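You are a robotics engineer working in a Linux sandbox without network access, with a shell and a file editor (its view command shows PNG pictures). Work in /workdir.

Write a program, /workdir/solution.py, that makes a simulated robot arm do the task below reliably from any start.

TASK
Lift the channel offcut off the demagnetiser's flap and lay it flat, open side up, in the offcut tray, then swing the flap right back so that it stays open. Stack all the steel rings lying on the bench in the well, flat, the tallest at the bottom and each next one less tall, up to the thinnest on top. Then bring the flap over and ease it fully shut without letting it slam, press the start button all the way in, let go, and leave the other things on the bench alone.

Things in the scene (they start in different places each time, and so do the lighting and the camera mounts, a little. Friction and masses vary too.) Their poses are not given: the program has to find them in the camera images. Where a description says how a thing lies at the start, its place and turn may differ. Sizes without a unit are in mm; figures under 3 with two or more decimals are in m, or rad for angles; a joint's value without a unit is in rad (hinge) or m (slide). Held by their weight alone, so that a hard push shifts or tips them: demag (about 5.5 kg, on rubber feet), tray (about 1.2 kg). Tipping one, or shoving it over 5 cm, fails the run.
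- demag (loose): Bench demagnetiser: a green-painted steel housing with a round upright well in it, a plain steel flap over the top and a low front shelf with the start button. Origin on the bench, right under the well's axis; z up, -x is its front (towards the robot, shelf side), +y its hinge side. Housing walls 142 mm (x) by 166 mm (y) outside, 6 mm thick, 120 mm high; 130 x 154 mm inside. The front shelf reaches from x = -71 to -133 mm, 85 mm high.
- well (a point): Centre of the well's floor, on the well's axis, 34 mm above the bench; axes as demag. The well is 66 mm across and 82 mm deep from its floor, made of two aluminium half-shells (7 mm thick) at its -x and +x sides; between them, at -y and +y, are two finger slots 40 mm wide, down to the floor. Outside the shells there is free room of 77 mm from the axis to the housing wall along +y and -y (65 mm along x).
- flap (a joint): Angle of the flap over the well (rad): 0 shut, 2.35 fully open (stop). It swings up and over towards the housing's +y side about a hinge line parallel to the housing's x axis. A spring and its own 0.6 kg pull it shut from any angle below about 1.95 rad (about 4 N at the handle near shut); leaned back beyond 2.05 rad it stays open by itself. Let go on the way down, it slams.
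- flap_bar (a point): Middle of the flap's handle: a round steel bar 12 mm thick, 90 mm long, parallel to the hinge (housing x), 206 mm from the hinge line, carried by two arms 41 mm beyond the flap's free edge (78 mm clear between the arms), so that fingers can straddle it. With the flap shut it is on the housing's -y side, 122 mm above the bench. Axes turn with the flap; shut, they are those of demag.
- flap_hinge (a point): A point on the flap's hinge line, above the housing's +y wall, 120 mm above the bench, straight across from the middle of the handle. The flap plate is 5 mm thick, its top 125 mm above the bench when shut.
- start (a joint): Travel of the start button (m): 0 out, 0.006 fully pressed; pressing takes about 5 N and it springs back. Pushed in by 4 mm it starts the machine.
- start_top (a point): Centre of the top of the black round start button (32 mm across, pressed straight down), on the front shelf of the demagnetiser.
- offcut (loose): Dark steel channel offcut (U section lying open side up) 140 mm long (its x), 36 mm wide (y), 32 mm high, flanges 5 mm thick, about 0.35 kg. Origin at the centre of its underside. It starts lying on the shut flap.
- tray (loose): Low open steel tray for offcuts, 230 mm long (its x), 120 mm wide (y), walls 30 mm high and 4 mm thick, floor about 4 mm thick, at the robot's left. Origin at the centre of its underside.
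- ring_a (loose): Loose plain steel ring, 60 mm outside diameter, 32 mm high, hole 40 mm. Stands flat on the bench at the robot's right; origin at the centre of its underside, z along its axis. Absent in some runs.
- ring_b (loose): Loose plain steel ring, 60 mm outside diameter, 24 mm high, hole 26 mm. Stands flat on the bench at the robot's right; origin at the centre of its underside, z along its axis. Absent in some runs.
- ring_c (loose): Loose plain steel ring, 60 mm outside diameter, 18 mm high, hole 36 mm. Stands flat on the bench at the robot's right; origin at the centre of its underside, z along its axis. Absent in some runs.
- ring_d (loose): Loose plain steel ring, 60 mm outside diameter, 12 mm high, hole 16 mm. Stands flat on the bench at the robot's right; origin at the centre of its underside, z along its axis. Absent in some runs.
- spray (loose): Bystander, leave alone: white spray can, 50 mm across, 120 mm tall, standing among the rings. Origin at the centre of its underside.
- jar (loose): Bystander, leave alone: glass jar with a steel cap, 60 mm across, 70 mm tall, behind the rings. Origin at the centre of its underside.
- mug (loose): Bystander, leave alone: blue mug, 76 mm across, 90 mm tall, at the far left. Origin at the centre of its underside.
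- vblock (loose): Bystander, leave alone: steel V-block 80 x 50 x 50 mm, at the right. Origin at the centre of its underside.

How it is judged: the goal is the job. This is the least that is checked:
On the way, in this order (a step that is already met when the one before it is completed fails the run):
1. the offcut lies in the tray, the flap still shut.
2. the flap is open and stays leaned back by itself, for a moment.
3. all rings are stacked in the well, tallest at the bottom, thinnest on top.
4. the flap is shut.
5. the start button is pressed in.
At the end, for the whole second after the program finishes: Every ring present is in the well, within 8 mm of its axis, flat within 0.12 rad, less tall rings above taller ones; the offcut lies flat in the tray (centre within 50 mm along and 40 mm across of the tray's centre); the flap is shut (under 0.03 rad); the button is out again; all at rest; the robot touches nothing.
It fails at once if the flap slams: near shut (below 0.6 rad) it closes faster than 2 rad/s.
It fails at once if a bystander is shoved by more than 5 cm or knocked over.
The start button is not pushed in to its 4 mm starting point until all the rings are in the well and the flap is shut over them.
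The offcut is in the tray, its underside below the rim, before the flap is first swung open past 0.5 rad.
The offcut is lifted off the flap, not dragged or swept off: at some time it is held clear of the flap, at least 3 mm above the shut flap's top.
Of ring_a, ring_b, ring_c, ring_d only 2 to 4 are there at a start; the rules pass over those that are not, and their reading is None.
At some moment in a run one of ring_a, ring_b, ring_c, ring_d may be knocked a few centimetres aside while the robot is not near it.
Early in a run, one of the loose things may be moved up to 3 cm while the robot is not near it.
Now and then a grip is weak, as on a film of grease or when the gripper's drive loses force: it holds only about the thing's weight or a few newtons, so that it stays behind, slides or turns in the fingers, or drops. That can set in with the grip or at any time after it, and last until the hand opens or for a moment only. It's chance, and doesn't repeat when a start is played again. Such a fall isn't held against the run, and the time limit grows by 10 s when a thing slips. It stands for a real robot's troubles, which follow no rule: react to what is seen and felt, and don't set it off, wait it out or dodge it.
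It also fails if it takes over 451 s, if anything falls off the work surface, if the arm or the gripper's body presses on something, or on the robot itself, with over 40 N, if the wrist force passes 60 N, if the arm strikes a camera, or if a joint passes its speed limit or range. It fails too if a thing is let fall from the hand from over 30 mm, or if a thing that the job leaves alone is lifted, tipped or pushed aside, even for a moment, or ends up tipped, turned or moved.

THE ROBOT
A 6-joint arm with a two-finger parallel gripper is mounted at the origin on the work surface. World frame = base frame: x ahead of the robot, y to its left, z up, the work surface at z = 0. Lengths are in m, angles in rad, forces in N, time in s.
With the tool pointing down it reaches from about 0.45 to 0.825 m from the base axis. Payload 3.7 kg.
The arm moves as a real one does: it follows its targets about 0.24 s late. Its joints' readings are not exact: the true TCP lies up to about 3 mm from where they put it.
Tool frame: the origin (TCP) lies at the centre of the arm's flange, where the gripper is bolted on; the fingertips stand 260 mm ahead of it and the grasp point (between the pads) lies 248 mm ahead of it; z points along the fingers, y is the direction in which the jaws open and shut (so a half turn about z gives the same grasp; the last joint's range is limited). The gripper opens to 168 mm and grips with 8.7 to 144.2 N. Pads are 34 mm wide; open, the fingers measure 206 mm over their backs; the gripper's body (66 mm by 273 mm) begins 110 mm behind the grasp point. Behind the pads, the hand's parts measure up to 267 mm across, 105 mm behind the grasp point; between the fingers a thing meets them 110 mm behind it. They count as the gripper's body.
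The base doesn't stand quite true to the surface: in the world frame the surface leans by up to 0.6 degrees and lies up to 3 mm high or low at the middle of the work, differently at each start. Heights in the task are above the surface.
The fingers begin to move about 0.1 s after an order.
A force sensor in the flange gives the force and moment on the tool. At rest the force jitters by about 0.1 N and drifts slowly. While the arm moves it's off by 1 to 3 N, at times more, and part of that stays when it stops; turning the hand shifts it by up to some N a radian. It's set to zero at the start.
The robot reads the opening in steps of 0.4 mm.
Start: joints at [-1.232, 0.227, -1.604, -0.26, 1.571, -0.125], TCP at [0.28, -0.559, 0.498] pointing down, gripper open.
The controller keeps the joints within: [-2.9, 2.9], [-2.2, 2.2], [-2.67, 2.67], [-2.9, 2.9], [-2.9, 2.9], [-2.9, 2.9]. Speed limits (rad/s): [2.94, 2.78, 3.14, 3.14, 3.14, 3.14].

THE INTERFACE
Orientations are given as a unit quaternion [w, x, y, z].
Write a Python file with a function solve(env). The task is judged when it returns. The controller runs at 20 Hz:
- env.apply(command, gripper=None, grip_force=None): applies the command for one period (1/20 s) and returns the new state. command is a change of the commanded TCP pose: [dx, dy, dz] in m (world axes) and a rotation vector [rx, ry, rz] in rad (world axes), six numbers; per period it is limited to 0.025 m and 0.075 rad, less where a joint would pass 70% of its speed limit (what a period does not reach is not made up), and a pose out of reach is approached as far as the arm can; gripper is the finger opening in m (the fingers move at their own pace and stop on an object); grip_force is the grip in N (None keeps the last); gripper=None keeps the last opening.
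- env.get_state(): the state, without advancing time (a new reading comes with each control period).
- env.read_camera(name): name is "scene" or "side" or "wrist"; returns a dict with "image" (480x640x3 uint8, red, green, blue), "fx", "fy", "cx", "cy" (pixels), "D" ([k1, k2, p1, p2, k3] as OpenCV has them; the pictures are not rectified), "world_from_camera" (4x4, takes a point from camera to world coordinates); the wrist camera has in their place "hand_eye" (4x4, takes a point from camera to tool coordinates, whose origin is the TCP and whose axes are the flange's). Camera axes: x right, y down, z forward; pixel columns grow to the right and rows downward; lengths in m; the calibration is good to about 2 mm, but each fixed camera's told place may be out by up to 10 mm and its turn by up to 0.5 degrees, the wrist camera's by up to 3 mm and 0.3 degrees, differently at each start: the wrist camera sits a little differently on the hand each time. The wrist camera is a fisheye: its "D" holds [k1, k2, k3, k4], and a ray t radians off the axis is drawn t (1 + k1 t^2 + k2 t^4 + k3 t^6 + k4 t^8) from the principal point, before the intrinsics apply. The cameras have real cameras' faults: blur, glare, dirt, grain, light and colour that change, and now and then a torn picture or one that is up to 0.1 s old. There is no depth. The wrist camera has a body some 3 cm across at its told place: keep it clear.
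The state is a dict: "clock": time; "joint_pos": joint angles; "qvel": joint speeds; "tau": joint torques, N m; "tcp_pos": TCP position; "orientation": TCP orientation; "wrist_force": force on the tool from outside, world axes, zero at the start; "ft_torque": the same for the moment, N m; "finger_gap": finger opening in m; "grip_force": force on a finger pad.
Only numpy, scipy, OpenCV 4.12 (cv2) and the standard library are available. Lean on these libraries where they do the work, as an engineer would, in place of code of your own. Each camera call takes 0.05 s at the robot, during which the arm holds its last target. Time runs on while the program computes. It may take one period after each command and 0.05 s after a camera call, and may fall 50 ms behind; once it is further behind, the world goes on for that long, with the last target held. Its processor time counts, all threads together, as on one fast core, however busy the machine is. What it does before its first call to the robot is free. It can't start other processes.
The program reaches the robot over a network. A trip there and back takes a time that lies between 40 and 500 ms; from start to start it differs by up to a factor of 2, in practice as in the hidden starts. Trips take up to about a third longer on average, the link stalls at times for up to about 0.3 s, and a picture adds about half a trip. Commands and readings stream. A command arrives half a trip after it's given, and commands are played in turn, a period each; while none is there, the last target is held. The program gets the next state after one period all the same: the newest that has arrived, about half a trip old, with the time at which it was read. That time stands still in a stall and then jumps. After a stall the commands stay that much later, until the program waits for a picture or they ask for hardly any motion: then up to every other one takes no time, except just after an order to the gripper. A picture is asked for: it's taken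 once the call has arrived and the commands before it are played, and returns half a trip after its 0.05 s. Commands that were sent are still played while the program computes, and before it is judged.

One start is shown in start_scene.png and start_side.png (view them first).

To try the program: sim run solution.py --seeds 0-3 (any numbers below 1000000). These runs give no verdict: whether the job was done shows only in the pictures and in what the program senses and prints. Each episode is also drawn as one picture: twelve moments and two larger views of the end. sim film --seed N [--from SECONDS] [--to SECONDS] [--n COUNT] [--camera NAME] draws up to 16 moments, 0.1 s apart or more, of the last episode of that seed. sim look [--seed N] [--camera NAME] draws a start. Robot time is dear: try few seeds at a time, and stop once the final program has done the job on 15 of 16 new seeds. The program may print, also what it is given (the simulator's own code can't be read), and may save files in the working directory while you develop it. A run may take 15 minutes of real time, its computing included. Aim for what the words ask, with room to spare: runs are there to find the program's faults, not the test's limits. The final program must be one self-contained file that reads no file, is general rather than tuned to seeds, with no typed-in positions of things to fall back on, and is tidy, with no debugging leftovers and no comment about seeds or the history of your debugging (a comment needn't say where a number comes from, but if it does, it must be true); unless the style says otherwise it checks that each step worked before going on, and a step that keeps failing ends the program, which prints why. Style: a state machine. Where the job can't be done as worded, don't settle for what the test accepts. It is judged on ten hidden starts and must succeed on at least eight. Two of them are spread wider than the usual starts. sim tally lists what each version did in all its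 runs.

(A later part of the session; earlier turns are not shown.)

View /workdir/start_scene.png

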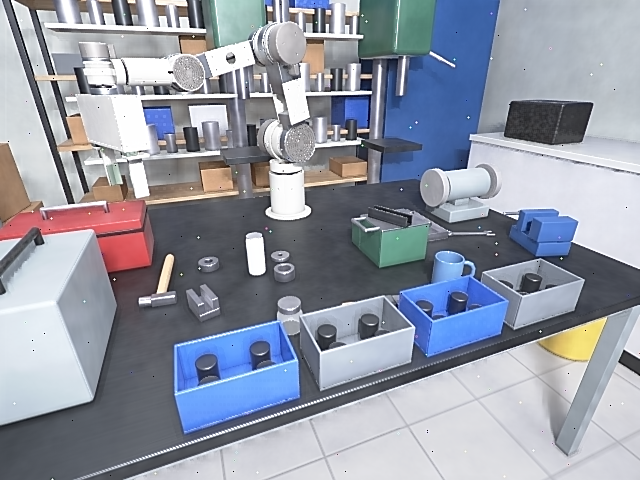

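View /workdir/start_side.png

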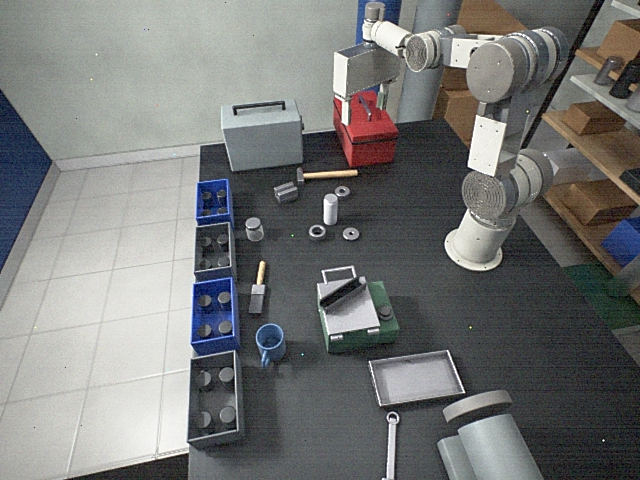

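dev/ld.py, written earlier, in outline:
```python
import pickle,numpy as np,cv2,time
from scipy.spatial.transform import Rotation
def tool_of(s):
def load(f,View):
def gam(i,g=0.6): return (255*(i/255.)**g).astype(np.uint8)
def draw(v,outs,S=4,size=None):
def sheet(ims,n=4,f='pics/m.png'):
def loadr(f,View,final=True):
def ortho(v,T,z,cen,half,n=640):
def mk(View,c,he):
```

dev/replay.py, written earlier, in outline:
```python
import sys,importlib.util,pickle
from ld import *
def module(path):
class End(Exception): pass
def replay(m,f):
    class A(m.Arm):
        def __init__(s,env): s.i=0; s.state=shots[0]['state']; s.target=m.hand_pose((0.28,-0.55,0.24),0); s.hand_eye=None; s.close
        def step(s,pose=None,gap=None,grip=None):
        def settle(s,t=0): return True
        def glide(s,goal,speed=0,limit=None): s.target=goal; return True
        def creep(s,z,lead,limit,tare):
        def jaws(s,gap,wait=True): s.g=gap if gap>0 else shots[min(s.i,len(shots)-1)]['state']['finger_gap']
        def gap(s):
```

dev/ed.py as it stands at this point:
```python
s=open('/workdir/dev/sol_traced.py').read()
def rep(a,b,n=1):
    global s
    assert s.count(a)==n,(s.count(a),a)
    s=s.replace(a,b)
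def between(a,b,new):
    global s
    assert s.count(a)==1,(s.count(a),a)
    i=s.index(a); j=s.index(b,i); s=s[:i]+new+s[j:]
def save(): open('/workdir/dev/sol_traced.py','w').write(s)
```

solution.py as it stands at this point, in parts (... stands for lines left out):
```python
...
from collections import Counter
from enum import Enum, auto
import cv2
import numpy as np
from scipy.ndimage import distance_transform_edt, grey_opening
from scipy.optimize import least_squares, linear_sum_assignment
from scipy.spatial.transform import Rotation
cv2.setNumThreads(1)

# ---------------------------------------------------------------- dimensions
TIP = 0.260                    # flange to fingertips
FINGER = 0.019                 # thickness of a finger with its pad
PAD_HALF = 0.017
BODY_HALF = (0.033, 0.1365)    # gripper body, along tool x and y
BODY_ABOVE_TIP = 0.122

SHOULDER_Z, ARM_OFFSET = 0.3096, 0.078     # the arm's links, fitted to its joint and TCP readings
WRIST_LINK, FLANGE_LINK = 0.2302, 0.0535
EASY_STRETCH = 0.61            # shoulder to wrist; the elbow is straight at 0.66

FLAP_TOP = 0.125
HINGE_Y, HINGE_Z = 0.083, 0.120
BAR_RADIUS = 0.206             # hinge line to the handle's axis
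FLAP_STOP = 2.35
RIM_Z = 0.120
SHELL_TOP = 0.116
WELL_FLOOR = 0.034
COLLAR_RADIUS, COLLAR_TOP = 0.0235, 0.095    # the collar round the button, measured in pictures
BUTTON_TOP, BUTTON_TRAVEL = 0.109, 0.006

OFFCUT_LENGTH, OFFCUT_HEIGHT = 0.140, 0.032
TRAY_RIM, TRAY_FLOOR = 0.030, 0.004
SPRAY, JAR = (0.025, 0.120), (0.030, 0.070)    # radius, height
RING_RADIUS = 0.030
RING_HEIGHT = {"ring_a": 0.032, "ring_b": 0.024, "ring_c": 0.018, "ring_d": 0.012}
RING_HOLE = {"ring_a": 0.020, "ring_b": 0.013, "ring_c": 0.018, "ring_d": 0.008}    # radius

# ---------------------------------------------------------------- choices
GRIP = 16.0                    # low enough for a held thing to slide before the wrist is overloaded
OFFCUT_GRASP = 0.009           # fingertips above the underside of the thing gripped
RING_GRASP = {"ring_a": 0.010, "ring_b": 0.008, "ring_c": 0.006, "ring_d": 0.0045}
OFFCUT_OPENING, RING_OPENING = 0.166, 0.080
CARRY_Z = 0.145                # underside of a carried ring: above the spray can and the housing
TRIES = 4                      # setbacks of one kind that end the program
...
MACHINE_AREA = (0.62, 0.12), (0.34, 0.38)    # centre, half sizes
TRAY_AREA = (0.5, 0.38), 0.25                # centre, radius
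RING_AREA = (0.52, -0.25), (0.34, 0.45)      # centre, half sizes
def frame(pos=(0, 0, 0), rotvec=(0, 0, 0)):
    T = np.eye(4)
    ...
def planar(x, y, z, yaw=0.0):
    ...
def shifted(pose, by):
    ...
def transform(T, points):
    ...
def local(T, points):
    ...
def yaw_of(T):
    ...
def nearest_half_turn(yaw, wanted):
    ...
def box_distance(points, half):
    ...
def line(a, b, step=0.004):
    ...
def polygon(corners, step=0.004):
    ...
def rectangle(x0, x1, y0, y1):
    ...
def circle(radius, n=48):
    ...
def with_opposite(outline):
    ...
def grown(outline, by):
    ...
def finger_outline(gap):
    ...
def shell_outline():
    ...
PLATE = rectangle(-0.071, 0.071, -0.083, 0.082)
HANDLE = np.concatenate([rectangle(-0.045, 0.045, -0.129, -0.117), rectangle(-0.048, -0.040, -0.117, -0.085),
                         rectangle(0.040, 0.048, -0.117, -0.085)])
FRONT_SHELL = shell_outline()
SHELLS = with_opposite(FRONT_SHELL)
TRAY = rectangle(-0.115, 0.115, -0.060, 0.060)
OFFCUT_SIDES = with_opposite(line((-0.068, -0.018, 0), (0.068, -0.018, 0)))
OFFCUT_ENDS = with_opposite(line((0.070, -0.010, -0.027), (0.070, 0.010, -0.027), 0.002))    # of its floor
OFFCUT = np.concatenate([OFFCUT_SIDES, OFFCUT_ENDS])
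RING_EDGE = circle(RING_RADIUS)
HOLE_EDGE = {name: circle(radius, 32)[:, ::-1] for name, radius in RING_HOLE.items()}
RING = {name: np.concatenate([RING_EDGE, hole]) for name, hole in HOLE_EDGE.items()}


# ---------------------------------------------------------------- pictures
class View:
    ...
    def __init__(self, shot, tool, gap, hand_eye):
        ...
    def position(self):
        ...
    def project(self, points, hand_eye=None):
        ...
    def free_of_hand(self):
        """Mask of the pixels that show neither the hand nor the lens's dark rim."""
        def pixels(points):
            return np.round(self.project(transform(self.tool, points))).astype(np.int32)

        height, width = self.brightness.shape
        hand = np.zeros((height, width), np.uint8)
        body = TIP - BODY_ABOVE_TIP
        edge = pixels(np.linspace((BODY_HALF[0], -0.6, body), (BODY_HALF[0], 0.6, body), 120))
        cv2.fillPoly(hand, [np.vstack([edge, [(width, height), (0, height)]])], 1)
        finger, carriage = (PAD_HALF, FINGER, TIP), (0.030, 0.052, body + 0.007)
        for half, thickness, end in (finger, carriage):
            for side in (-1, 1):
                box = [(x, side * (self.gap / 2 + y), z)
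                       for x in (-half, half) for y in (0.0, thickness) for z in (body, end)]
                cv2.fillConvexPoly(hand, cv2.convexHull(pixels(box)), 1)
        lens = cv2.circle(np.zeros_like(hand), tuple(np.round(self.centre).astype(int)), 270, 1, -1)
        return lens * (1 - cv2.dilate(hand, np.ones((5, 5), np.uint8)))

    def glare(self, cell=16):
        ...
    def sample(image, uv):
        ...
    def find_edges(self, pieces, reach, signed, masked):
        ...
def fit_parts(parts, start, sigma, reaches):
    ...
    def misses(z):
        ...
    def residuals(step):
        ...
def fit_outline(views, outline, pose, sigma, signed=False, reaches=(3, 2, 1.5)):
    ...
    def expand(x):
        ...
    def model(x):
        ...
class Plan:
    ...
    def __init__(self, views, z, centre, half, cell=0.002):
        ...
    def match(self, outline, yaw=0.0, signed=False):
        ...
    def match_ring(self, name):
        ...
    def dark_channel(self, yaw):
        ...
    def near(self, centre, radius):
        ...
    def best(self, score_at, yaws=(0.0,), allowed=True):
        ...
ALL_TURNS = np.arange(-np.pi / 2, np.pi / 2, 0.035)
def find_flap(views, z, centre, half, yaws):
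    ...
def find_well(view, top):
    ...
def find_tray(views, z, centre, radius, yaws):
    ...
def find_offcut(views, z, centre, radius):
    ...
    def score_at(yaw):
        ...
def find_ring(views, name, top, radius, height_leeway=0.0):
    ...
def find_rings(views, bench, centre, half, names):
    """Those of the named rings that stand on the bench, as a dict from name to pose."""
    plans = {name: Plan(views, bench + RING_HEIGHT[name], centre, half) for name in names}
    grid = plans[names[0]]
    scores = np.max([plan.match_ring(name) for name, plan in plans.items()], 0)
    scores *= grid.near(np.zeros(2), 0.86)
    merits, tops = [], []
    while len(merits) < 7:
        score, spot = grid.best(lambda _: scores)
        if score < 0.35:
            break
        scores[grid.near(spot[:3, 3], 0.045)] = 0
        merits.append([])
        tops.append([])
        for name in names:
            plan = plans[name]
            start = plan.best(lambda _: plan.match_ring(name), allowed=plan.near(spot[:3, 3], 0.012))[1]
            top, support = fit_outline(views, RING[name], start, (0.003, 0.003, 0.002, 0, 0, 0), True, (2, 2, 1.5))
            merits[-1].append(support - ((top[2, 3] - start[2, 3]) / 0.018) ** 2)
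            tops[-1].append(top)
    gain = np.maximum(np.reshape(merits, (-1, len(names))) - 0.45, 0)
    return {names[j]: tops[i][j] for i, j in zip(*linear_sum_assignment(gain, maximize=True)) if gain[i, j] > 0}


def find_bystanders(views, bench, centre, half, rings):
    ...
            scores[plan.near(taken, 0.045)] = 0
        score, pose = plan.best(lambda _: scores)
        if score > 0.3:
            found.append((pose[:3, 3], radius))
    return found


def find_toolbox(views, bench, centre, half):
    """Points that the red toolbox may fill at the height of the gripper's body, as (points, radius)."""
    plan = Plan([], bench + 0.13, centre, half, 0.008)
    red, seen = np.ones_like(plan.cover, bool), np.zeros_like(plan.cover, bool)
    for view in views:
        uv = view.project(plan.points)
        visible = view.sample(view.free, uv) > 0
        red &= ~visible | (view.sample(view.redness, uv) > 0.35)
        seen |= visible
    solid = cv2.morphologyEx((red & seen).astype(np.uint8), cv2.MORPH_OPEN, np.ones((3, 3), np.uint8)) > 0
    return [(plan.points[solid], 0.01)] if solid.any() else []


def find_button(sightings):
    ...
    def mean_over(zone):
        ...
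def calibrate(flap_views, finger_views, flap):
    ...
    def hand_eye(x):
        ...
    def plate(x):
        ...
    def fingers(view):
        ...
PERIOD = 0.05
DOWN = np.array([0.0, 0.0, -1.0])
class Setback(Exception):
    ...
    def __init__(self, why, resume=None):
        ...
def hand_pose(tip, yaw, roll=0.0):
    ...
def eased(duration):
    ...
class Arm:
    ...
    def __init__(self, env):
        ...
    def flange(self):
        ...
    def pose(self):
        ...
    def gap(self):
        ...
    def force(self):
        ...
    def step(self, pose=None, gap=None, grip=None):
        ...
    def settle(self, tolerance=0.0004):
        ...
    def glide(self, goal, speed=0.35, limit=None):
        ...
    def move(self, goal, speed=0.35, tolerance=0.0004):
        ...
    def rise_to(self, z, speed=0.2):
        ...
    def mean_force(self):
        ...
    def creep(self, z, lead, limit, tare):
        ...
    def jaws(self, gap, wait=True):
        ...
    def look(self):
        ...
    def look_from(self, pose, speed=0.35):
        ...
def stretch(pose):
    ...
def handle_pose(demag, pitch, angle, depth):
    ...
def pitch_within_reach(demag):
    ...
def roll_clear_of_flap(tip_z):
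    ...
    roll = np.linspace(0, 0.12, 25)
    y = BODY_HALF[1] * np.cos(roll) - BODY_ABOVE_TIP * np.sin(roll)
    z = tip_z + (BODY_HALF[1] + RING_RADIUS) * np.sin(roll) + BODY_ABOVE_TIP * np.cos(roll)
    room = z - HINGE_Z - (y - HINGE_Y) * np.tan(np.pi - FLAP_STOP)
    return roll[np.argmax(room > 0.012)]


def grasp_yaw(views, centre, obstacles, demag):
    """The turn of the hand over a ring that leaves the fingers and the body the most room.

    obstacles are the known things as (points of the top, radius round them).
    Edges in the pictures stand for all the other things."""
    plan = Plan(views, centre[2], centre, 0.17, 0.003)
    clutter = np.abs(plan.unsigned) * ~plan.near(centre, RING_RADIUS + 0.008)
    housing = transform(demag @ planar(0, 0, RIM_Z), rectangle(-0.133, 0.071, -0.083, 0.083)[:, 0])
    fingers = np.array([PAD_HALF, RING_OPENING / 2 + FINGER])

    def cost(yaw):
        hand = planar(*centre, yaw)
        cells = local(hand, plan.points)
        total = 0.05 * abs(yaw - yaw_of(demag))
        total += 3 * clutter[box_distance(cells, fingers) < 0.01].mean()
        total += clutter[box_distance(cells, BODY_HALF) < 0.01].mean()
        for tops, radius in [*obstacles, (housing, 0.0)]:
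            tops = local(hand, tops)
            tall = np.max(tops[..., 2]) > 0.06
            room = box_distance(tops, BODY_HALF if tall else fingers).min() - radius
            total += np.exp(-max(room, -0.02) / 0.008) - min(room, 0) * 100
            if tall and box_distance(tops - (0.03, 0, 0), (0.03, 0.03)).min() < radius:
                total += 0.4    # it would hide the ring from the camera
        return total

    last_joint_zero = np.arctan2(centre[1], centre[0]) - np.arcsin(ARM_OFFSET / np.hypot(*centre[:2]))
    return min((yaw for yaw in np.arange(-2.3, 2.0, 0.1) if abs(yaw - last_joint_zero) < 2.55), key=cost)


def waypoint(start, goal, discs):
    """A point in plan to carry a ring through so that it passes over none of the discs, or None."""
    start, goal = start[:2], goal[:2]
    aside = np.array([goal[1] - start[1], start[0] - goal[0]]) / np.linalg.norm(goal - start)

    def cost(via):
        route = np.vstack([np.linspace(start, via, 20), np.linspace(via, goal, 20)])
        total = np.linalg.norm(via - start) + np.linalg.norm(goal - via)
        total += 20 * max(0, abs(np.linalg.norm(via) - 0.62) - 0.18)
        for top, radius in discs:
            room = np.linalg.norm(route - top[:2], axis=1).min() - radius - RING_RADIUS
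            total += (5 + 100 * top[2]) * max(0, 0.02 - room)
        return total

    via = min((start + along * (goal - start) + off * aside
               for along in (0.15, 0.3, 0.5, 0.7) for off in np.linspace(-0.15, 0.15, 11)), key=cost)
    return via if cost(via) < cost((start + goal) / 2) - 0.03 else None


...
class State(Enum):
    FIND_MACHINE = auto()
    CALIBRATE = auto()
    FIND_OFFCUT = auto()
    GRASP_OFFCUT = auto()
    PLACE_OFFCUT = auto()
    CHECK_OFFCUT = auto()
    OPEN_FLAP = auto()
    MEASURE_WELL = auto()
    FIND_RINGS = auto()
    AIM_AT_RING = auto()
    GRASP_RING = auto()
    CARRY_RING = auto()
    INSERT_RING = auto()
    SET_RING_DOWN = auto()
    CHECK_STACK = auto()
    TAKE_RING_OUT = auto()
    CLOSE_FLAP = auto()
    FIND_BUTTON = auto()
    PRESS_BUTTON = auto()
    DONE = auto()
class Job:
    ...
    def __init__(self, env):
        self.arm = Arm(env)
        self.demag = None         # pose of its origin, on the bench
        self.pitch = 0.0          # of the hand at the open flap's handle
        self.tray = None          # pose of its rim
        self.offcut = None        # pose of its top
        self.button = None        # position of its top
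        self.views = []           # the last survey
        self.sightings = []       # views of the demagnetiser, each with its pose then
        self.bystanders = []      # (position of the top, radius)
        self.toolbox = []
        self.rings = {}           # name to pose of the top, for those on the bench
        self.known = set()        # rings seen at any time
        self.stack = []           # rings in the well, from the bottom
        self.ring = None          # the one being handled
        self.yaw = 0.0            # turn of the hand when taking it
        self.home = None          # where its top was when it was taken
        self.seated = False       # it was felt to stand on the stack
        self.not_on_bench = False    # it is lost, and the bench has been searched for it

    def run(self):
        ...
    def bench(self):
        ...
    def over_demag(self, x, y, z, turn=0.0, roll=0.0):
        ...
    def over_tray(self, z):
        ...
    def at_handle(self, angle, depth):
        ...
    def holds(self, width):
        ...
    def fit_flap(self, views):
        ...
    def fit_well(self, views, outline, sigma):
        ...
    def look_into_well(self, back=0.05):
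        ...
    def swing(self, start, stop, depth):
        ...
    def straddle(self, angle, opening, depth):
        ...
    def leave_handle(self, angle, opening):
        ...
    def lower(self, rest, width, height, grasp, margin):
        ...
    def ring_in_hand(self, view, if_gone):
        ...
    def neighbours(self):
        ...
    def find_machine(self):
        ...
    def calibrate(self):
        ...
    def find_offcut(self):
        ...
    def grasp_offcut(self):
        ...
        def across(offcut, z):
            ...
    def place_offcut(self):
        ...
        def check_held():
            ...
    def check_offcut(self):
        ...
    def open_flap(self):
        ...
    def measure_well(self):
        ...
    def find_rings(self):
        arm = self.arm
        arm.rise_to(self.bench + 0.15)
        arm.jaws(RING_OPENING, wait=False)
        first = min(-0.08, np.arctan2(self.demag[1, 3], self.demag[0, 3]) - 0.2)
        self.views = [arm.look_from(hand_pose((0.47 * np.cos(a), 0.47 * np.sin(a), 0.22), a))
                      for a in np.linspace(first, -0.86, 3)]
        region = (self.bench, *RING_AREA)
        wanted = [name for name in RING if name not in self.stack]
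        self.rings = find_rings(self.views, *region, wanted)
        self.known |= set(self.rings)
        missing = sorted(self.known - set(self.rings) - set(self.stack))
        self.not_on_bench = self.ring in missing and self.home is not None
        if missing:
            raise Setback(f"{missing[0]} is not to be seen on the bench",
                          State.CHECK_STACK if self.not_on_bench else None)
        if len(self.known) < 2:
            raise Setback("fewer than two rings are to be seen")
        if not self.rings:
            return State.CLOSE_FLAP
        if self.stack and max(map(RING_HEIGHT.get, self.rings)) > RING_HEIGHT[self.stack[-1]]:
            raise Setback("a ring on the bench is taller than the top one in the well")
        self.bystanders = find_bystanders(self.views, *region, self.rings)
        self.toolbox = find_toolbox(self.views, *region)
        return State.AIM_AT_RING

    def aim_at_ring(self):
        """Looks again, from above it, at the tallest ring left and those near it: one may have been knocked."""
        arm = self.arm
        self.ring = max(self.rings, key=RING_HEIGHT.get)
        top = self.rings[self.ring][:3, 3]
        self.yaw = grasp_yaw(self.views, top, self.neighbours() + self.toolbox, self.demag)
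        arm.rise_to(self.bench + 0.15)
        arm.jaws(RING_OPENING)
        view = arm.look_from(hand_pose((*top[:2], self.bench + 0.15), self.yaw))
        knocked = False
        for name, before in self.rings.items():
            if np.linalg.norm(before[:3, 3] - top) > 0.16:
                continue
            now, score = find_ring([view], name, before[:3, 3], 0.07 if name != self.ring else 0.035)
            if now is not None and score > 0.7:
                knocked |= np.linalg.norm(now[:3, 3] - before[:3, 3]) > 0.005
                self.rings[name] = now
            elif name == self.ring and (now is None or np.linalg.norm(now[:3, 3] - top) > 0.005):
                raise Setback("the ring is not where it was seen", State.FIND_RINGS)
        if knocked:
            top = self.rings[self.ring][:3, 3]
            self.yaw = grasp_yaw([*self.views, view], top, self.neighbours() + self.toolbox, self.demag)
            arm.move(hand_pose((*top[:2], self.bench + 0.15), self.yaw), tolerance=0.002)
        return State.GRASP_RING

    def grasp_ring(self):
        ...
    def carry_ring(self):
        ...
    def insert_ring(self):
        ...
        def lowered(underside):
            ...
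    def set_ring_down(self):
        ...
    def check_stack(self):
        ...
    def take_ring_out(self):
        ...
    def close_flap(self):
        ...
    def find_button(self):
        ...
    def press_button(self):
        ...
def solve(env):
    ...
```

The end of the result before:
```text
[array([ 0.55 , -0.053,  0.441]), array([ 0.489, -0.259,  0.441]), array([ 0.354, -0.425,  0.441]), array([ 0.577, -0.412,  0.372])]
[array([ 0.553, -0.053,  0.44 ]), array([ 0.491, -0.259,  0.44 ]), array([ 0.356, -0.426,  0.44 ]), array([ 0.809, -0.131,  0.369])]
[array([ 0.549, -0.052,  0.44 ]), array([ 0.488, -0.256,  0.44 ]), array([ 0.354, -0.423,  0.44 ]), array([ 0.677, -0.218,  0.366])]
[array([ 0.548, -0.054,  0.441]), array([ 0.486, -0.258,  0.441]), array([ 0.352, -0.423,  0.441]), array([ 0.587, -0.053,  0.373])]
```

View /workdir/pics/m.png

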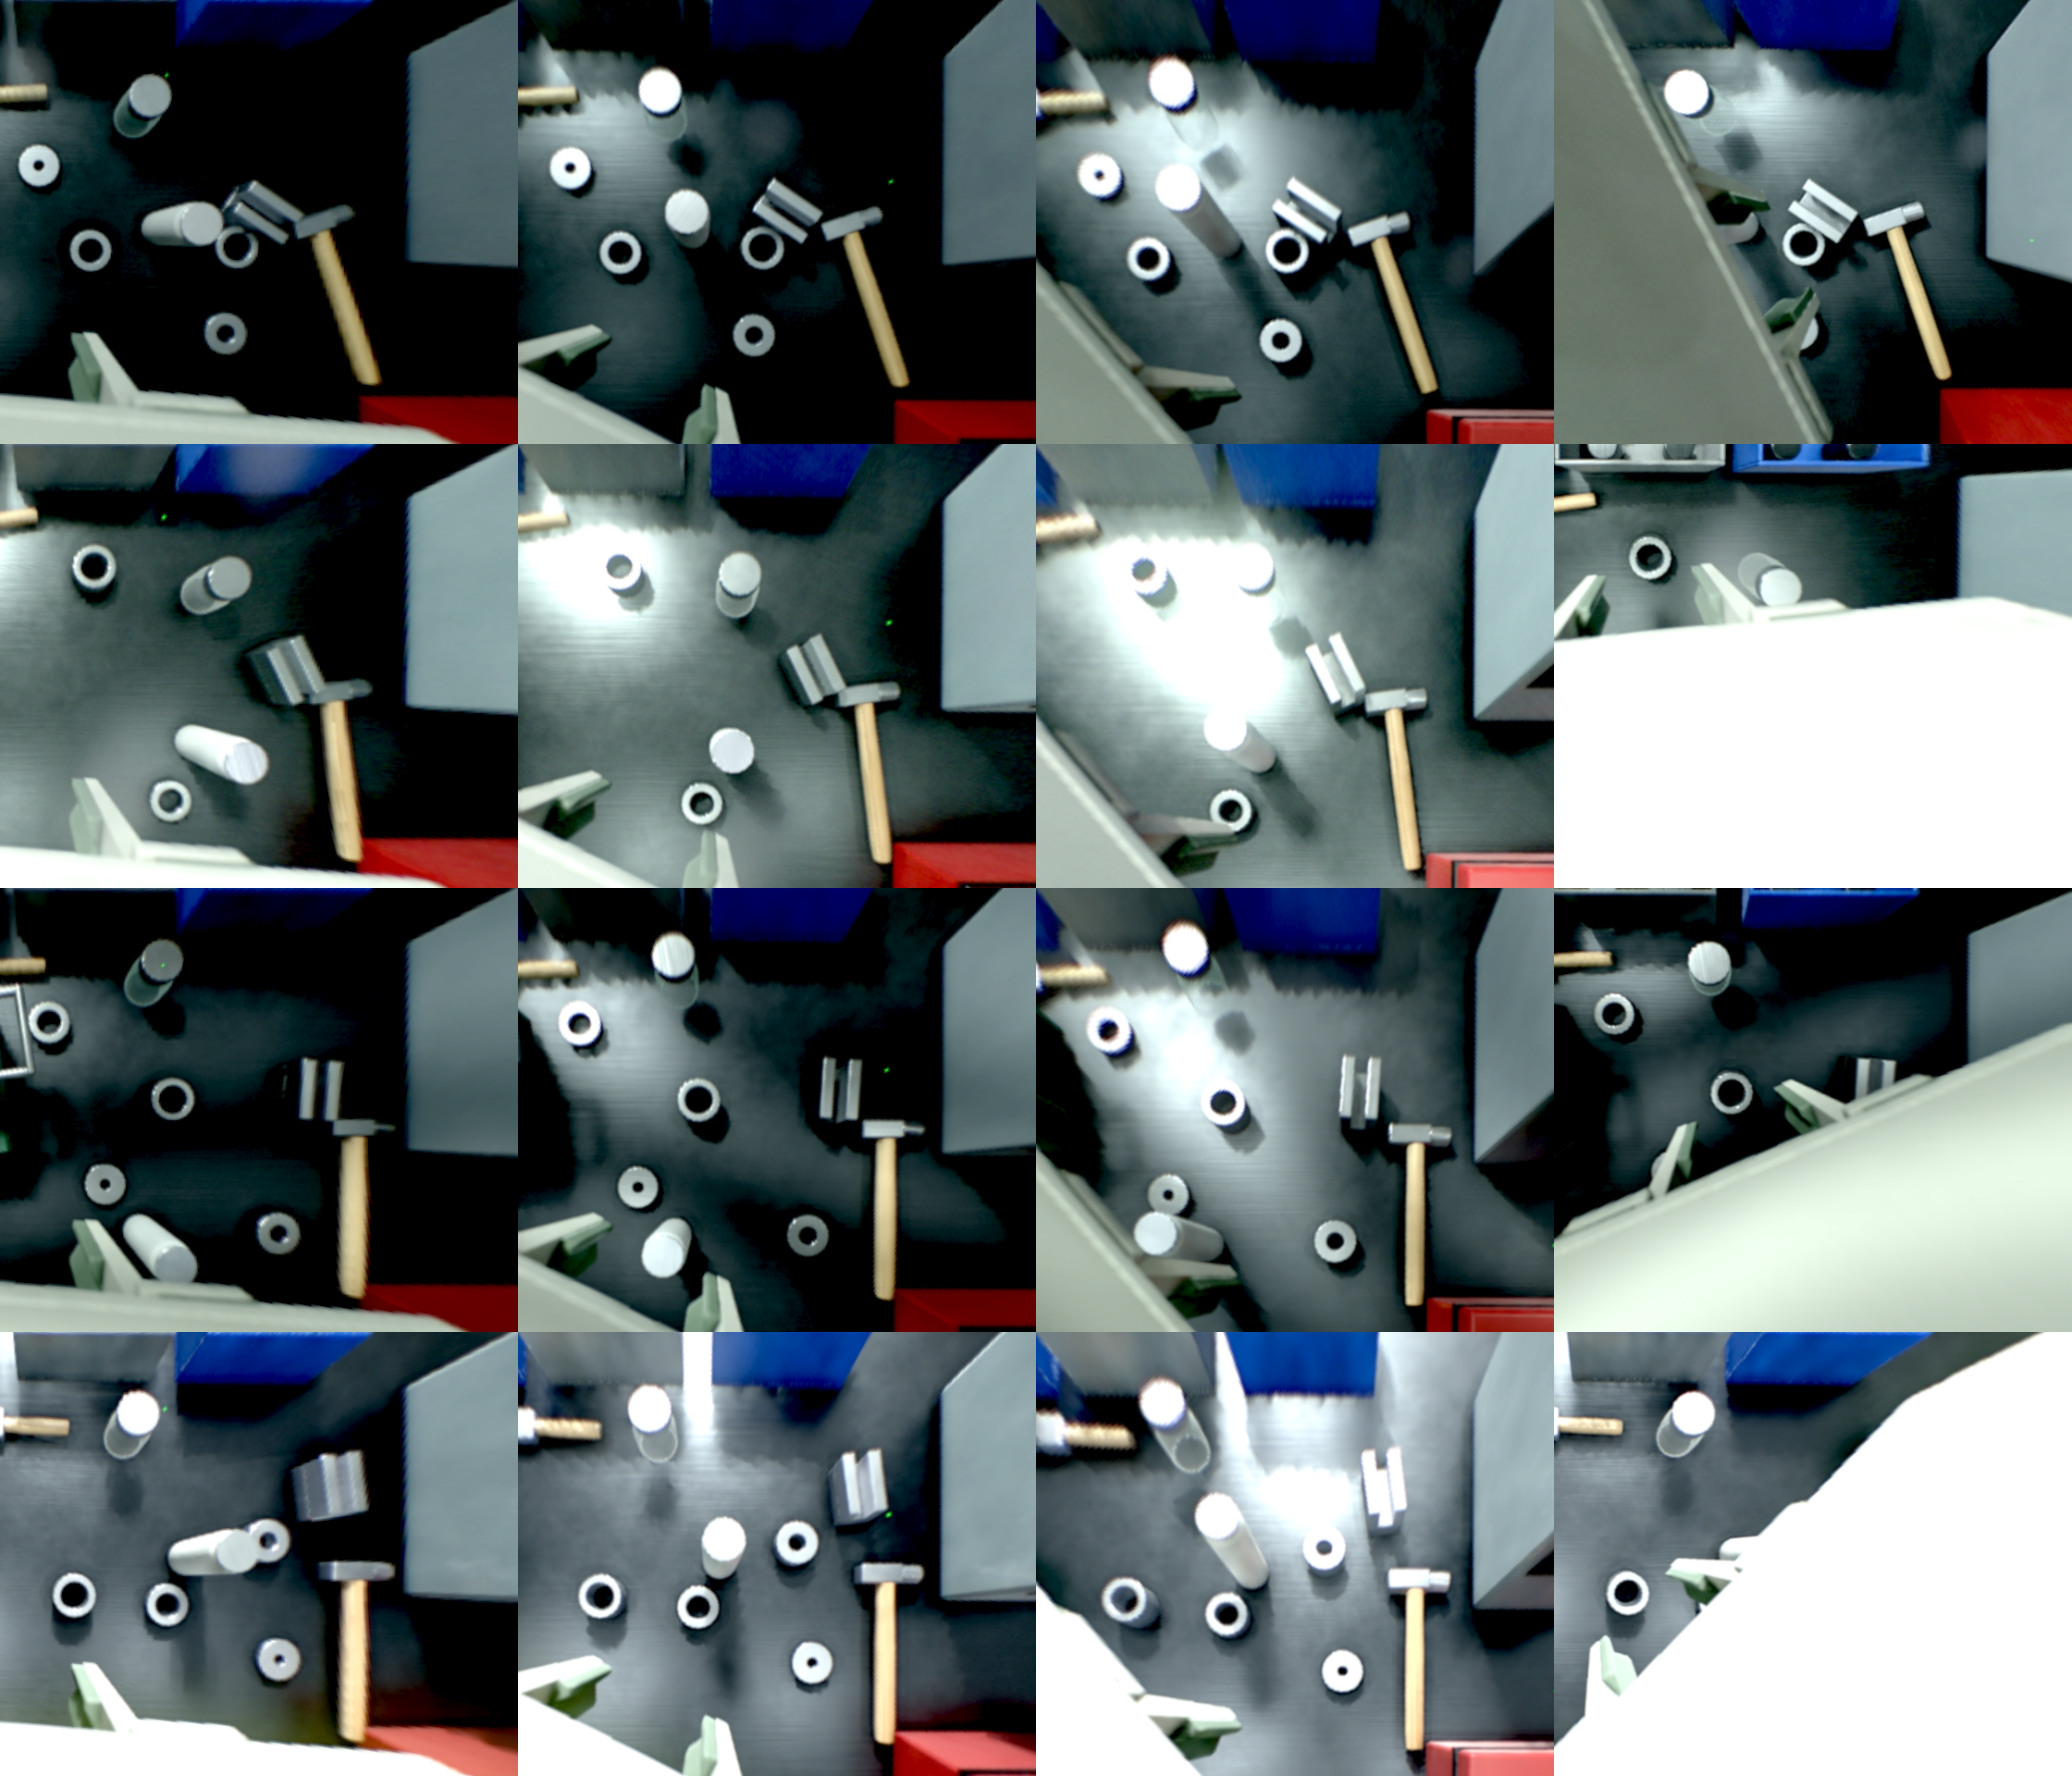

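```bash
cd /workdir && cat > dev/t81.py <<'E'
from ld import *
import replay,glob,time
m=replay.module('dev/sol_traced.py'); m.trace=lambda *a:None
ims=[]
for f in sorted(glob.glob('data/r_*.pkl')):
    V=loadr(f,m.View)
    S=[v for v in V if v is not None and abs(v.tool[2,3]-0.48)<0.002 and abs(np.hypot(*v.tool[:2,3])-0.47)<0.003][:3]
    if len(S)<3: continue
    t=time.process_time()
    P=m.Plan(S,0.05,(0.52,-0.25),(0.34,0.45),0.003); out=[]
    for g in (0.007,0.009,0.011):
        O=m.with_opposite(m.rectangle(-.04,.04,g,.025))
        sc,p=P.best(lambda yaw:P.match(O,yaw,signed=True),m.ALL_TURNS[::2])
        sc2,_=P.best(lambda yaw:P.match(O,yaw,signed=True),m.ALL_TURNS[::2],~P.near(p[:3,3],.06))
        q,sup=m.fit_outline(S,O,p,(.004,.004,.002,0,0,.05),True)
        out.append('%.2f/%.2f %.2f (%.3f %.3f %.3f %.2f)'%(sc,sc2,sup,*q[:3,3],m.yaw_of(q)))
        if g==0.009: ims.append(draw(S[1],[m.transform(q,O)]))
    print(f[5:12],'%.2f'%((time.process_time()-t)/6),*out)
sheet([cv2.resize(i,(300,300)) for i in ims],6)
E
python3 dev/t81.py
```

View /workdir/pics/m.png

```text
r_19006 0.60 0.76/0.56 0.58 (0.652 -0.444 0.050 0.26) 0.81/0.56 0.79 (0.654 -0.445 0.048 0.26) 0.76/0.54 0.83 (0.654 -0.446 0.048 0.26)
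r_19080 0.60 0.70/0.57 0.52 (0.614 -0.438 0.049 0.34) 0.76/0.58 0.86 (0.613 -0.439 0.047 0.34) 0.75/0.57 0.89 (0.614 -0.439 0.046 0.35)
r_19111 0.58 0.85/0.51 0.67 (0.649 -0.476 0.047 0.33) 0.87/0.52 0.90 (0.649 -0.476 0.047 0.32) 0.85/0.51 0.91 (0.649 -0.476 0.047 0.32)
r_19145 0.62 0.60/0.44 0.59 (0.594 -0.486 0.043 -0.10) 0.75/0.45 0.86 (0.594 -0.486 0.043 -0.09) 0.77/0.45 0.79 (0.595 -0.486 0.043 -0.10)
r_20020 0.59 0.57/0.44 0.61 (0.594 -0.485 0.042 -0.10) 0.71/0.45 0.87 (0.594 -0.486 0.041 -0.09) 0.74/0.45 0.80 (0.595 -0.486 0.042 -0.09)
r_20871 0.58 0.57/0.44 0.62 (0.594 -0.486 0.042 -0.10) 0.71/0.45 0.87 (0.594 -0.486 0.041 -0.09) 0.74/0.46 0.80 (0.595 -0.486 0.042 -0.09)
r_21237 0.63 0.57/0.44 0.59 (0.594 -0.485 0.042 -0.10) 0.71/0.45 0.86 (0.594 -0.486 0.041 -0.09) 0.74/0.46 0.79 (0.595 -0.486 0.042 -0.09)
r_21251 0.65 0.64/0.51 0.64 (0.648 -0.456 0.046 0.03) 0.70/0.53 0.82 (0.649 -0.457 0.045 0.02) 0.69/0.54 0.85 (0.649 -0.457 0.046 0.02)
r_21305 0.67 0.84/0.45 0.67 (0.664 -0.479 0.048 0.39) 0.86/0.45 0.85 (0.665 -0.481 0.046 0.39) 0.84/0.46 0.93 (0.665 -0.482 0.045 0.40)
r_21706 0.63 0.76/0.49 0.59 (0.587 -0.446 0.051 -0.04) 0.81/0.50 0.91 (0.586 -0.446 0.051 -0.05) 0.79/0.50 0.88 (0.587 -0.447 0.050 -0.05)
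r_21832 0.57 0.89/0.55 0.60 (0.713 -0.435 0.050 -0.17) 0.89/0.56 0.90 (0.713 -0.436 0.049 -0.18) 0.80/0.53 0.87 (0.714 -0.436 0.049 -0.18)
r_21836 0.52 0.57/0.51 0.42 (0.575 0.155 0.050 1.59) 0.59/0.53 0.36 (0.574 0.155 0.051 1.57) 0.59/0.53 0.35 (0.571 0.155 0.051 1.59)
r_24098 0.64 0.89/0.64 0.66 (0.609 -0.436 0.048 -0.06) 0.90/0.64 0.90 (0.609 -0.437 0.047 -0.07) 0.88/0.62 0.92 (0.609 -0.438 0.046 -0.06)
r_24100 0.63 0.81/0.58 0.52 (0.595 -0.364 0.050 0.98) 0.87/0.58 0.65 (0.595 -0.364 0.049 0.97) 0.87/0.57 0.64 (0.595 -0.364 0.049 0.97)
r_24104 0.63 0.62/0.46 0.56 (0.679 -0.470 0.046 0.13) 0.67/0.43 0.80 (0.679 -0.471 0.046 0.13) 0.66/0.43 0.72 (0.679 -0.470 0.046 0.13)
r_24105 0.60 0.73/0.55 0.51 (0.576 -0.404 0.048 0.45) 0.79/0.53 0.82 (0.577 -0.404 0.047 0.45) 0.77/0.50 0.88 (0.577 -0.405 0.045 0.45)
```

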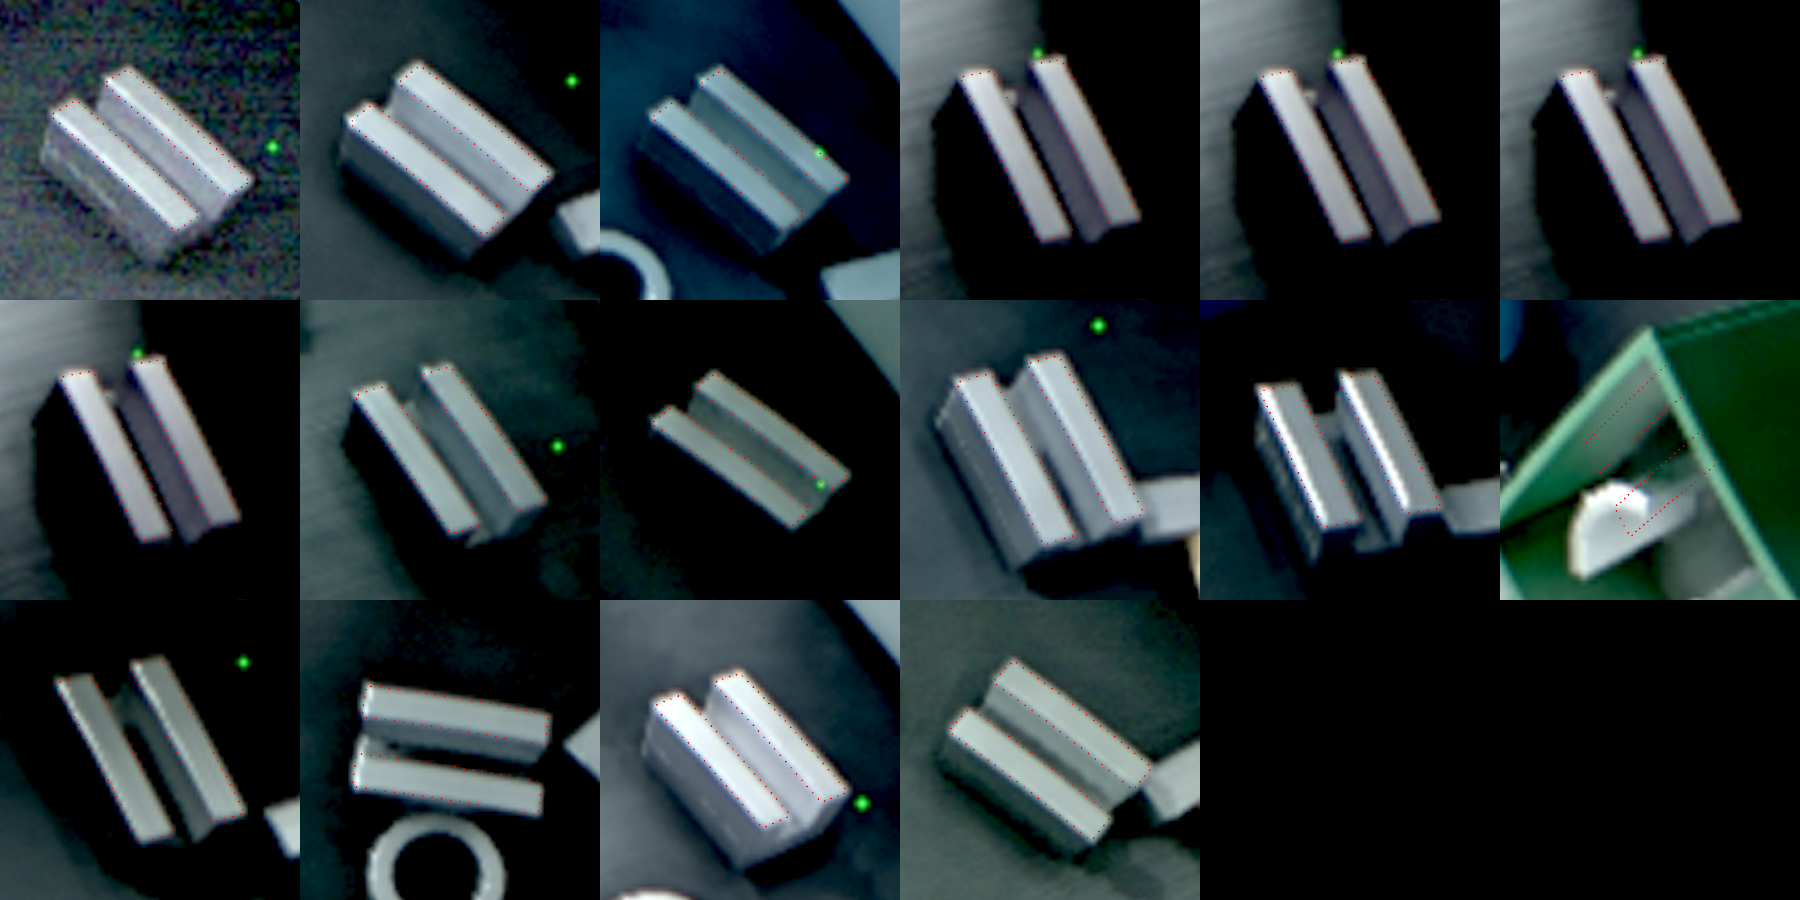

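```bash
cd /workdir && cat > dev/e66.py <<'E'
from ed import *
rep('''BODY_ABOVE_TIP = 0.122
''','''BODY_ABOVE_TIP = 0.122
CARRIAGE_HALF, CARRIAGE_LENGTH, CARRIAGE_ABOVE_TIP = 0.030, 0.052, 0.115    # what a finger hangs from
''')
rep('finger, carriage = (PAD_HALF, FINGER, TIP), (0.030, 0.052, body + 0.007)','finger, carriage = (PAD_HALF, FINGER, TIP), (CARRIAGE_HALF, CARRIAGE_LENGTH, TIP - CARRIAGE_ABOVE_TIP)')
rep('''RING_RADIUS = 0.030
''','''VBLOCK_HEIGHT = 0.050
RING_RADIUS = 0.030
''')
rep('''RING_EDGE = circle''','''VBLOCK = with_opposite(rectangle(-0.040, 0.040, 0.010, 0.025))    # the lands beside its groove
RING_EDGE = circle''')
rep('''        merits.append([])
''','''        nearest = sorted(views, key=lambda view: np.linalg.norm(view.position - spot[:3, 3]))[:3]
        merits.append([])
''')
rep('top, support = fit_outline(views, RING[name], start,','top, support = fit_outline(nearest, RING[name], start,')
rep('''def find_toolbox(views, bench, centre, half):
    """Points that the red toolbox may fill at the height of the gripper's body, as (points, radius)."""
''','''def find_vblock(views, bench, centre, half, rings):
    """The V-block if it is near a ring, as a list of (points of the top, radius round them)."""
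    plan = Plan(views, bench + VBLOCK_HEIGHT, centre, half, 0.003)
    near = np.any([plan.near(ring[:3, 3], 0.13) for ring in rings.values()], 0) & (plan.cover > 1)
    score, pose = plan.best(lambda yaw: plan.match(VBLOCK, yaw, signed=True), ALL_TURNS[::2], near)
    pose, support = fit_outline(views, VBLOCK, pose, (0.004, 0.004, 0, 0, 0, 0.05), True)
    trace("vblock", score, support, pose[:3, 3], yaw_of(pose))
    return [(transform(pose, VBLOCK[:, 0]), 0.0)] if score > 0.5 and support > 0.4 else []


def find_toolbox(views, bench, centre, half):
    """The red toolbox, as a list of (points of the top, radius round them).

    Its height is not known: all that it may fill at the level of the gripper's body counts as very tall."""
''')
rep('return [(plan.points[solid], 0.01)]','return [(plan.points[solid] + (0, 0, 1.0), 0.01)]')
between('def grasp_yaw(','def waypoint(','''def room_round_hand(hand, tops, radius):
    """How far the hand, open for a ring with its fingertips at the level frame hand, stays beside or above a thing."""
    tops = local(hand, tops)
    parts = [((PAD_HALF, RING_OPENING / 2 + FINGER), 0.0), (BODY_HALF, BODY_ABOVE_TIP),
             ((CARRIAGE_HALF, RING_OPENING / 2 + CARRIAGE_LENGTH), CARRIAGE_ABOVE_TIP)]
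    return min(np.maximum(box_distance(tops, half) - radius, underside - 0.002 - tops[..., 2]).min()
               for half, underside in parts)


def grasp_yaw(views, name, top, obstacles, demag):
    """The turn of the hand that leaves it the most room at the ring whose top is at top.

    obstacles are the known things as (points of the top, radius round them).
    Edges in the pictures stand for all the other things."""
    plan = Plan(views, top[2], top, 0.17, 0.003)
    clutter = np.abs(plan.unsigned) * ~plan.near(top, RING_RADIUS + 0.008)
    housing = transform(demag @ planar(0, 0, RIM_Z), rectangle(-0.133, 0.071, -0.083, 0.083)[:, 0])
    obstacles = [*obstacles, (housing, 0.0)]
    tips = top + (0, 0, RING_GRASP[name] - RING_HEIGHT[name])

    def cost(yaw):
        hand = planar(*tips, yaw)
        cells = local(hand, plan.points)
        total = 0.05 * abs(yaw - yaw_of(demag))
        total += 3 * clutter[box_distance(cells, (PAD_HALF, RING_OPENING / 2 + FINGER)) < 0.01].mean()
        total += clutter[box_distance(cells, BODY_HALF) < 0.01].mean()
        for tops, radius in obstacles:
            room = room_round_hand(hand, tops, radius)
            total += np.exp(-max(room, -0.02) / 0.008) - min(room, 0) * 300
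            tall = np.max(tops[..., 2]) > top[2] + 0.06
            if tall and box_distance(local(hand, tops) - (0.03, 0, 0), (0.03, 0.03)).min() < radius:
                total += 0.3    # it would hide the ring from the camera
        return total

    last_joint_zero = np.arctan2(top[1], top[0]) - np.arcsin(ARM_OFFSET / np.hypot(*top[:2]))
    yaw = min((yaw for yaw in np.arange(-2.3, 2.0, 0.05) if abs(yaw - last_joint_zero) < 2.55), key=cost)
    trace("grasp yaw", name, yaw, [round(1000 * room_round_hand(planar(*tips, yaw), *o)) for o in obstacles])
    if min(room_round_hand(planar(*tips, yaw), *obstacle) for obstacle in obstacles) < -0.002:
        raise Setback("there is no room for the hand at the ring", State.FIND_RINGS)
    return yaw


''')
rep('''        self.toolbox = []
''','''        self.boxes = []           # V-block and toolbox, as (points of the top, radius round them)
''')
rep('self.toolbox = find_toolbox(self.views, *region)','self.boxes = find_vblock(self.views, *region, self.rings) + find_toolbox(self.views, *region)')
rep('grasp_yaw(self.views, top, self.neighbours() + self.toolbox,','grasp_yaw(self.views, self.ring, top, self.neighbours() + self.boxes,')
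rep('grasp_yaw([*self.views, view], top, self.neighbours() + self.toolbox,','grasp_yaw([*self.views, view], self.ring, top, self.neighbours() + self.boxes,')
between('''        self.views = [arm.look_from(hand_pose((0.47 * np.cos(a)''','        region = ','''        stations = [(0.47, a) for a in np.linspace(first, -0.86, 3)] + [(0.62, -0.6), (0.62, first - 0.1)]
        self.views = [arm.look_from(hand_pose((r * np.cos(a), r * np.sin(a), 0.22), a)) for r, a in stations]
''')
save()
E
python3 dev/e66.py && cat > dev/t82.py <<'E'
from ld import *
import replay,glob,time
m=replay.module('dev/sol_traced.py'); old=replay.module('solution.py')
m.trace=lambda *a: print('    ',*a) if a[0] in('vblock','grasp yaw') else None
for f in sorted(glob.glob('data/r_*.pkl')):
    if f[5:12] in ('r_20020','r_20871','r_21237'): continue
    V=loadr(f,m.View)
    S=[v for v in V if v is not None and abs(v.tool[2,3]-0.48)<0.002 and abs(np.hypot(*v.tool[:2,3])-0.47)<0.003][:3]
    if len(S)<3: continue
    flap=m.find_flap(V[:2], m.FLAP_TOP, (0.62, 0.12), (0.34, 0.38), np.arange(-1.0, 1.0, 0.035))
    flap=m.find_flap(V[2:5], m.FLAP_TOP, flap[:3,3], 0.2, m.yaw_of(flap)+np.linspace(-.35,.35,21))
    flap,_=m.fit_outline(V[2:5],m.PLATE,flap,(0.005,0.005,0.003,0,0,0.05),reaches=(5,3,2,1.5))
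    D=flap@m.planar(0,0,-m.FLAP_TOP); reg=(D[2,3],*m.RING_AREA); print(f)
    R=m.find_rings(S,*reg,list(m.RING)); B=m.find_bystanders(S,*reg,R); X=m.find_vblock(S,*reg,R)+m.find_toolbox(S,*reg)
    for n in sorted(R):
        N=B+[(R[k][:3,3],.03) for k in R if k>n]
        t=time.process_time(); m.grasp_yaw(S,n,R[n][:3,3],N+X,D); t=time.process_time()-t
        print('         old %.2f  (%.2fs)'%(old.grasp_yaw(S,R[n][:3,3],N+old.find_toolbox(S,*reg),D),t))
E
python3 dev/t82.py | sed 's/np.float64//g' | cut -c1-150
```

```text
data/r_19006_936.pkl
     vblock 0.30546808 0.4306322733561198 [ 0.6431 -0.4091  0.0539] 0.2543367763058278
     grasp yaw ring_a 1.3499999999999872 [41, 164, 108, 354, 200]
         old 1.30  (0.41s)
     grasp yaw ring_c -0.2500000000000071 [29, 64, 258, 248]
         old -0.30  (0.39s)
data/r_19080_938.pkl
     vblock 0.571439 0.2798725763956706 [ 0.7329 -0.0617  0.0508] 1.5223497478705261
     grasp yaw ring_a 1.6499999999999861 [37, 52, 154, 381, 50]
         old -1.50  (0.47s)
     grasp yaw ring_c 0.29999999999999094 [110, 328, 105, 132]
         old 0.30  (0.46s)
data/r_19111_937.pkl
     vblock 0.8707175 0.59375 [ 0.6472 -0.4721  0.0536] 0.3194943532491657
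     grasp yaw ring_a -0.9000000000000048 [83, 298, 91, 67, 42, 186, 271]
         old -0.10  (0.40s)
     grasp yaw ring_b 1.1999999999999877 [99, 479, 193, 73, 117, 355]
         old 1.20  (0.39s)
     grasp yaw ring_d 0.14999999999999147 [111, 128, 72, 375, 95]
         old 0.20  (0.39s)
data/r_19145_934.pkl
     vblock 0.4490968 0.27563116285536027 [ 0.7256 -0.0442  0.0511] 1.4523434827628006
     grasp yaw ring_a 0.4499999999999904 [74, 49, 91, 76, 150, 471, 94]
         old 0.40  (0.40s)
     grasp yaw ring_b -1.4500000000000028 [65, 65, 154, 74, 270, 350]
         old -1.60  (0.39s)
     grasp yaw ring_c -2.3 [23, 199, 84, 312, 211]
         old -2.30  (0.37s)
     grasp yaw ring_d -0.9500000000000046 [32, 149, 371, 81]
         old -1.00  (0.41s)
data/r_21251_720.pkl
     vblock 0.31153688 0.17778849601745605 [ 0.4863 -0.325   0.0469] 1.151769949459765
     grasp yaw ring_a -0.7500000000000053 [10, 97, 31, 93, 258, 239]
         old -0.70  (0.41s)
     grasp yaw ring_b -0.050000000000007816 [72, 212, 57, 152, 301]
         old 0.00  (0.36s)
     grasp yaw ring_c -0.2500000000000071 [163, 295, 214, 178]
         old -0.30  (0.36s)
data/r_21305_725.pkl
     vblock 0.4717825 0.4729621145460341 [ 0.6522 -0.4487  0.0458] 0.39503659188065804
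     grasp yaw ring_a -1.3000000000000034 [32, 61, 162, 119, 15, 259, 181]
         old -1.30  (0.39s)
     grasp yaw ring_b -1.6500000000000021 [84, 289, 101, 148, 28, 491]
         old -1.70  (0.36s)
     grasp yaw ring_c -0.20000000000000728 [119, 70, 42, 225, 277]
         old -0.20  (0.38s)
     grasp yaw ring_d -1.8000000000000016 [27, 67, 270, 280]
         old -1.80  (0.37s)
data/r_21706_970.pkl
     vblock 0.30275834 0.13210639688703749 [ 0.4943 -0.2539  0.0499] 1.0861201965450904
     grasp yaw ring_a -0.050000000000007816 [33, 51, 105, 317, 188]
         old 0.00  (0.38s)
     grasp yaw ring_c 0.7499999999999893 [36, 159, 251, 253]
         old 0.70  (0.38s)
data/r_21832_973.pkl
     vblock 0.4478378 0.26832230885823566 [ 0.7448 -0.0523  0.0519] 1.514579511390957
     grasp yaw ring_a 1.149999999999988 [118, 35, 202, 235, 59, 427, 37]
         old 1.10  (0.41s)
     grasp yaw ring_b 1.2499999999999876 [45, 241, 63, 109, 151, 306]
         old 1.20  (0.41s)
     grasp yaw ring_c 0.5999999999999899 [27, 173, 132, 307, 63]
         old 0.60  (0.39s)
     grasp yaw ring_d 0.5999999999999899 [52, 367, 112, 266]
         old 0.60  (0.40s)
data/r_21836_974.pkl
     vblock 0.32207638 0.18748152256011963 [ 0.5013 -0.5029  0.0499] 0.4060095159716745
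     grasp yaw ring_a 0.8999999999999888 [232, 71, 106, 124, 327, 424, 46]
         old 0.90  (0.43s)
     grasp yaw ring_b -0.5000000000000062 [95, 140, 109, 108, 33, 422]
         old -0.50  (0.35s)
     grasp yaw ring_c 0.14999999999999147 [89, 100, 60, 202, 169]
         old 0.20  (0.39s)
     grasp yaw ring_d 0.04999999999999183 [178, 29, 258, 283]
         old 0.10  (0.44s)
data/r_24098_233.pkl
     vblock 0.6558449 0.35406626595391166 [ 0.7604 -0.0211  0.046 ] -1.5330454311232793
     grasp yaw ring_a 0.3999999999999906 [106, 112, 178, 67, 113, 313, 97]
         old 0.40  (0.41s)
     grasp yaw ring_b 1.099999999999988 [118, 294, 192, 376, 88, 366]
         old 1.10  (0.41s)
     grasp yaw ring_c 1.5999999999999863 [176, 84, 114, 467, 31]
         old 1.60  (0.44s)
     grasp yaw ring_d 0.34999999999999076 [26, 201, 263, 60]
         old 0.40  (0.39s)
data/r_24100_231.pkl
     vblock 0.87152255 0.5555832650926378 [ 0.5943 -0.364   0.0509] 0.9717906308254697
     grasp yaw ring_a -0.6000000000000059 [2, 70, 104, 136, 63, 13, 134, 335]
         old -1.10  (0.41s)
     grasp yaw ring_b -7.993605777301127e-15 [96, 257, 106, 222, 96, 71, 336]
         old 0.00  (0.40s)
     grasp yaw ring_c 1.2999999999999874 [33, 56, 69, 134, 381, 220]
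         old 1.30  (0.41s)
     grasp yaw ring_d -0.050000000000007816 [44, 48, 134, 432, 40]
         old -0.10  (0.39s)
data/r_24104_234.pkl
     vblock 0.6494581 0.5024818314446343 [ 0.6759 -0.4674  0.0521] 0.117576365970994
     grasp yaw ring_a 0.7999999999999892 [30, 85, 66, 226, 134, 228, 387, 90]
         old 0.80  (0.41s)
     grasp yaw ring_b -0.850000000000005 [42, 88, 109, 90, 49, 155, 388]
         old -0.70  (0.41s)
     grasp yaw ring_c -0.6000000000000059 [18, 119, 99, 185, 178, 221]
         old -0.60  (0.40s)
     grasp yaw ring_d 0.04999999999999183 [101, 290, 171, 65, 380]
         old 0.00  (0.34s)
data/r_24105_236.pkl
     vblock 0.51907164 0.22012901306152344 [ 0.7648 -0.011   0.0487] -1.439599537978817
     grasp yaw ring_a 0.04999999999999183 [203, 52, 281, 433, 150]
         old 0.10  (0.38s)
     grasp yaw ring_c -0.7000000000000055 [31, 209, 125, 245]
         old -0.70  (0.35s)
```

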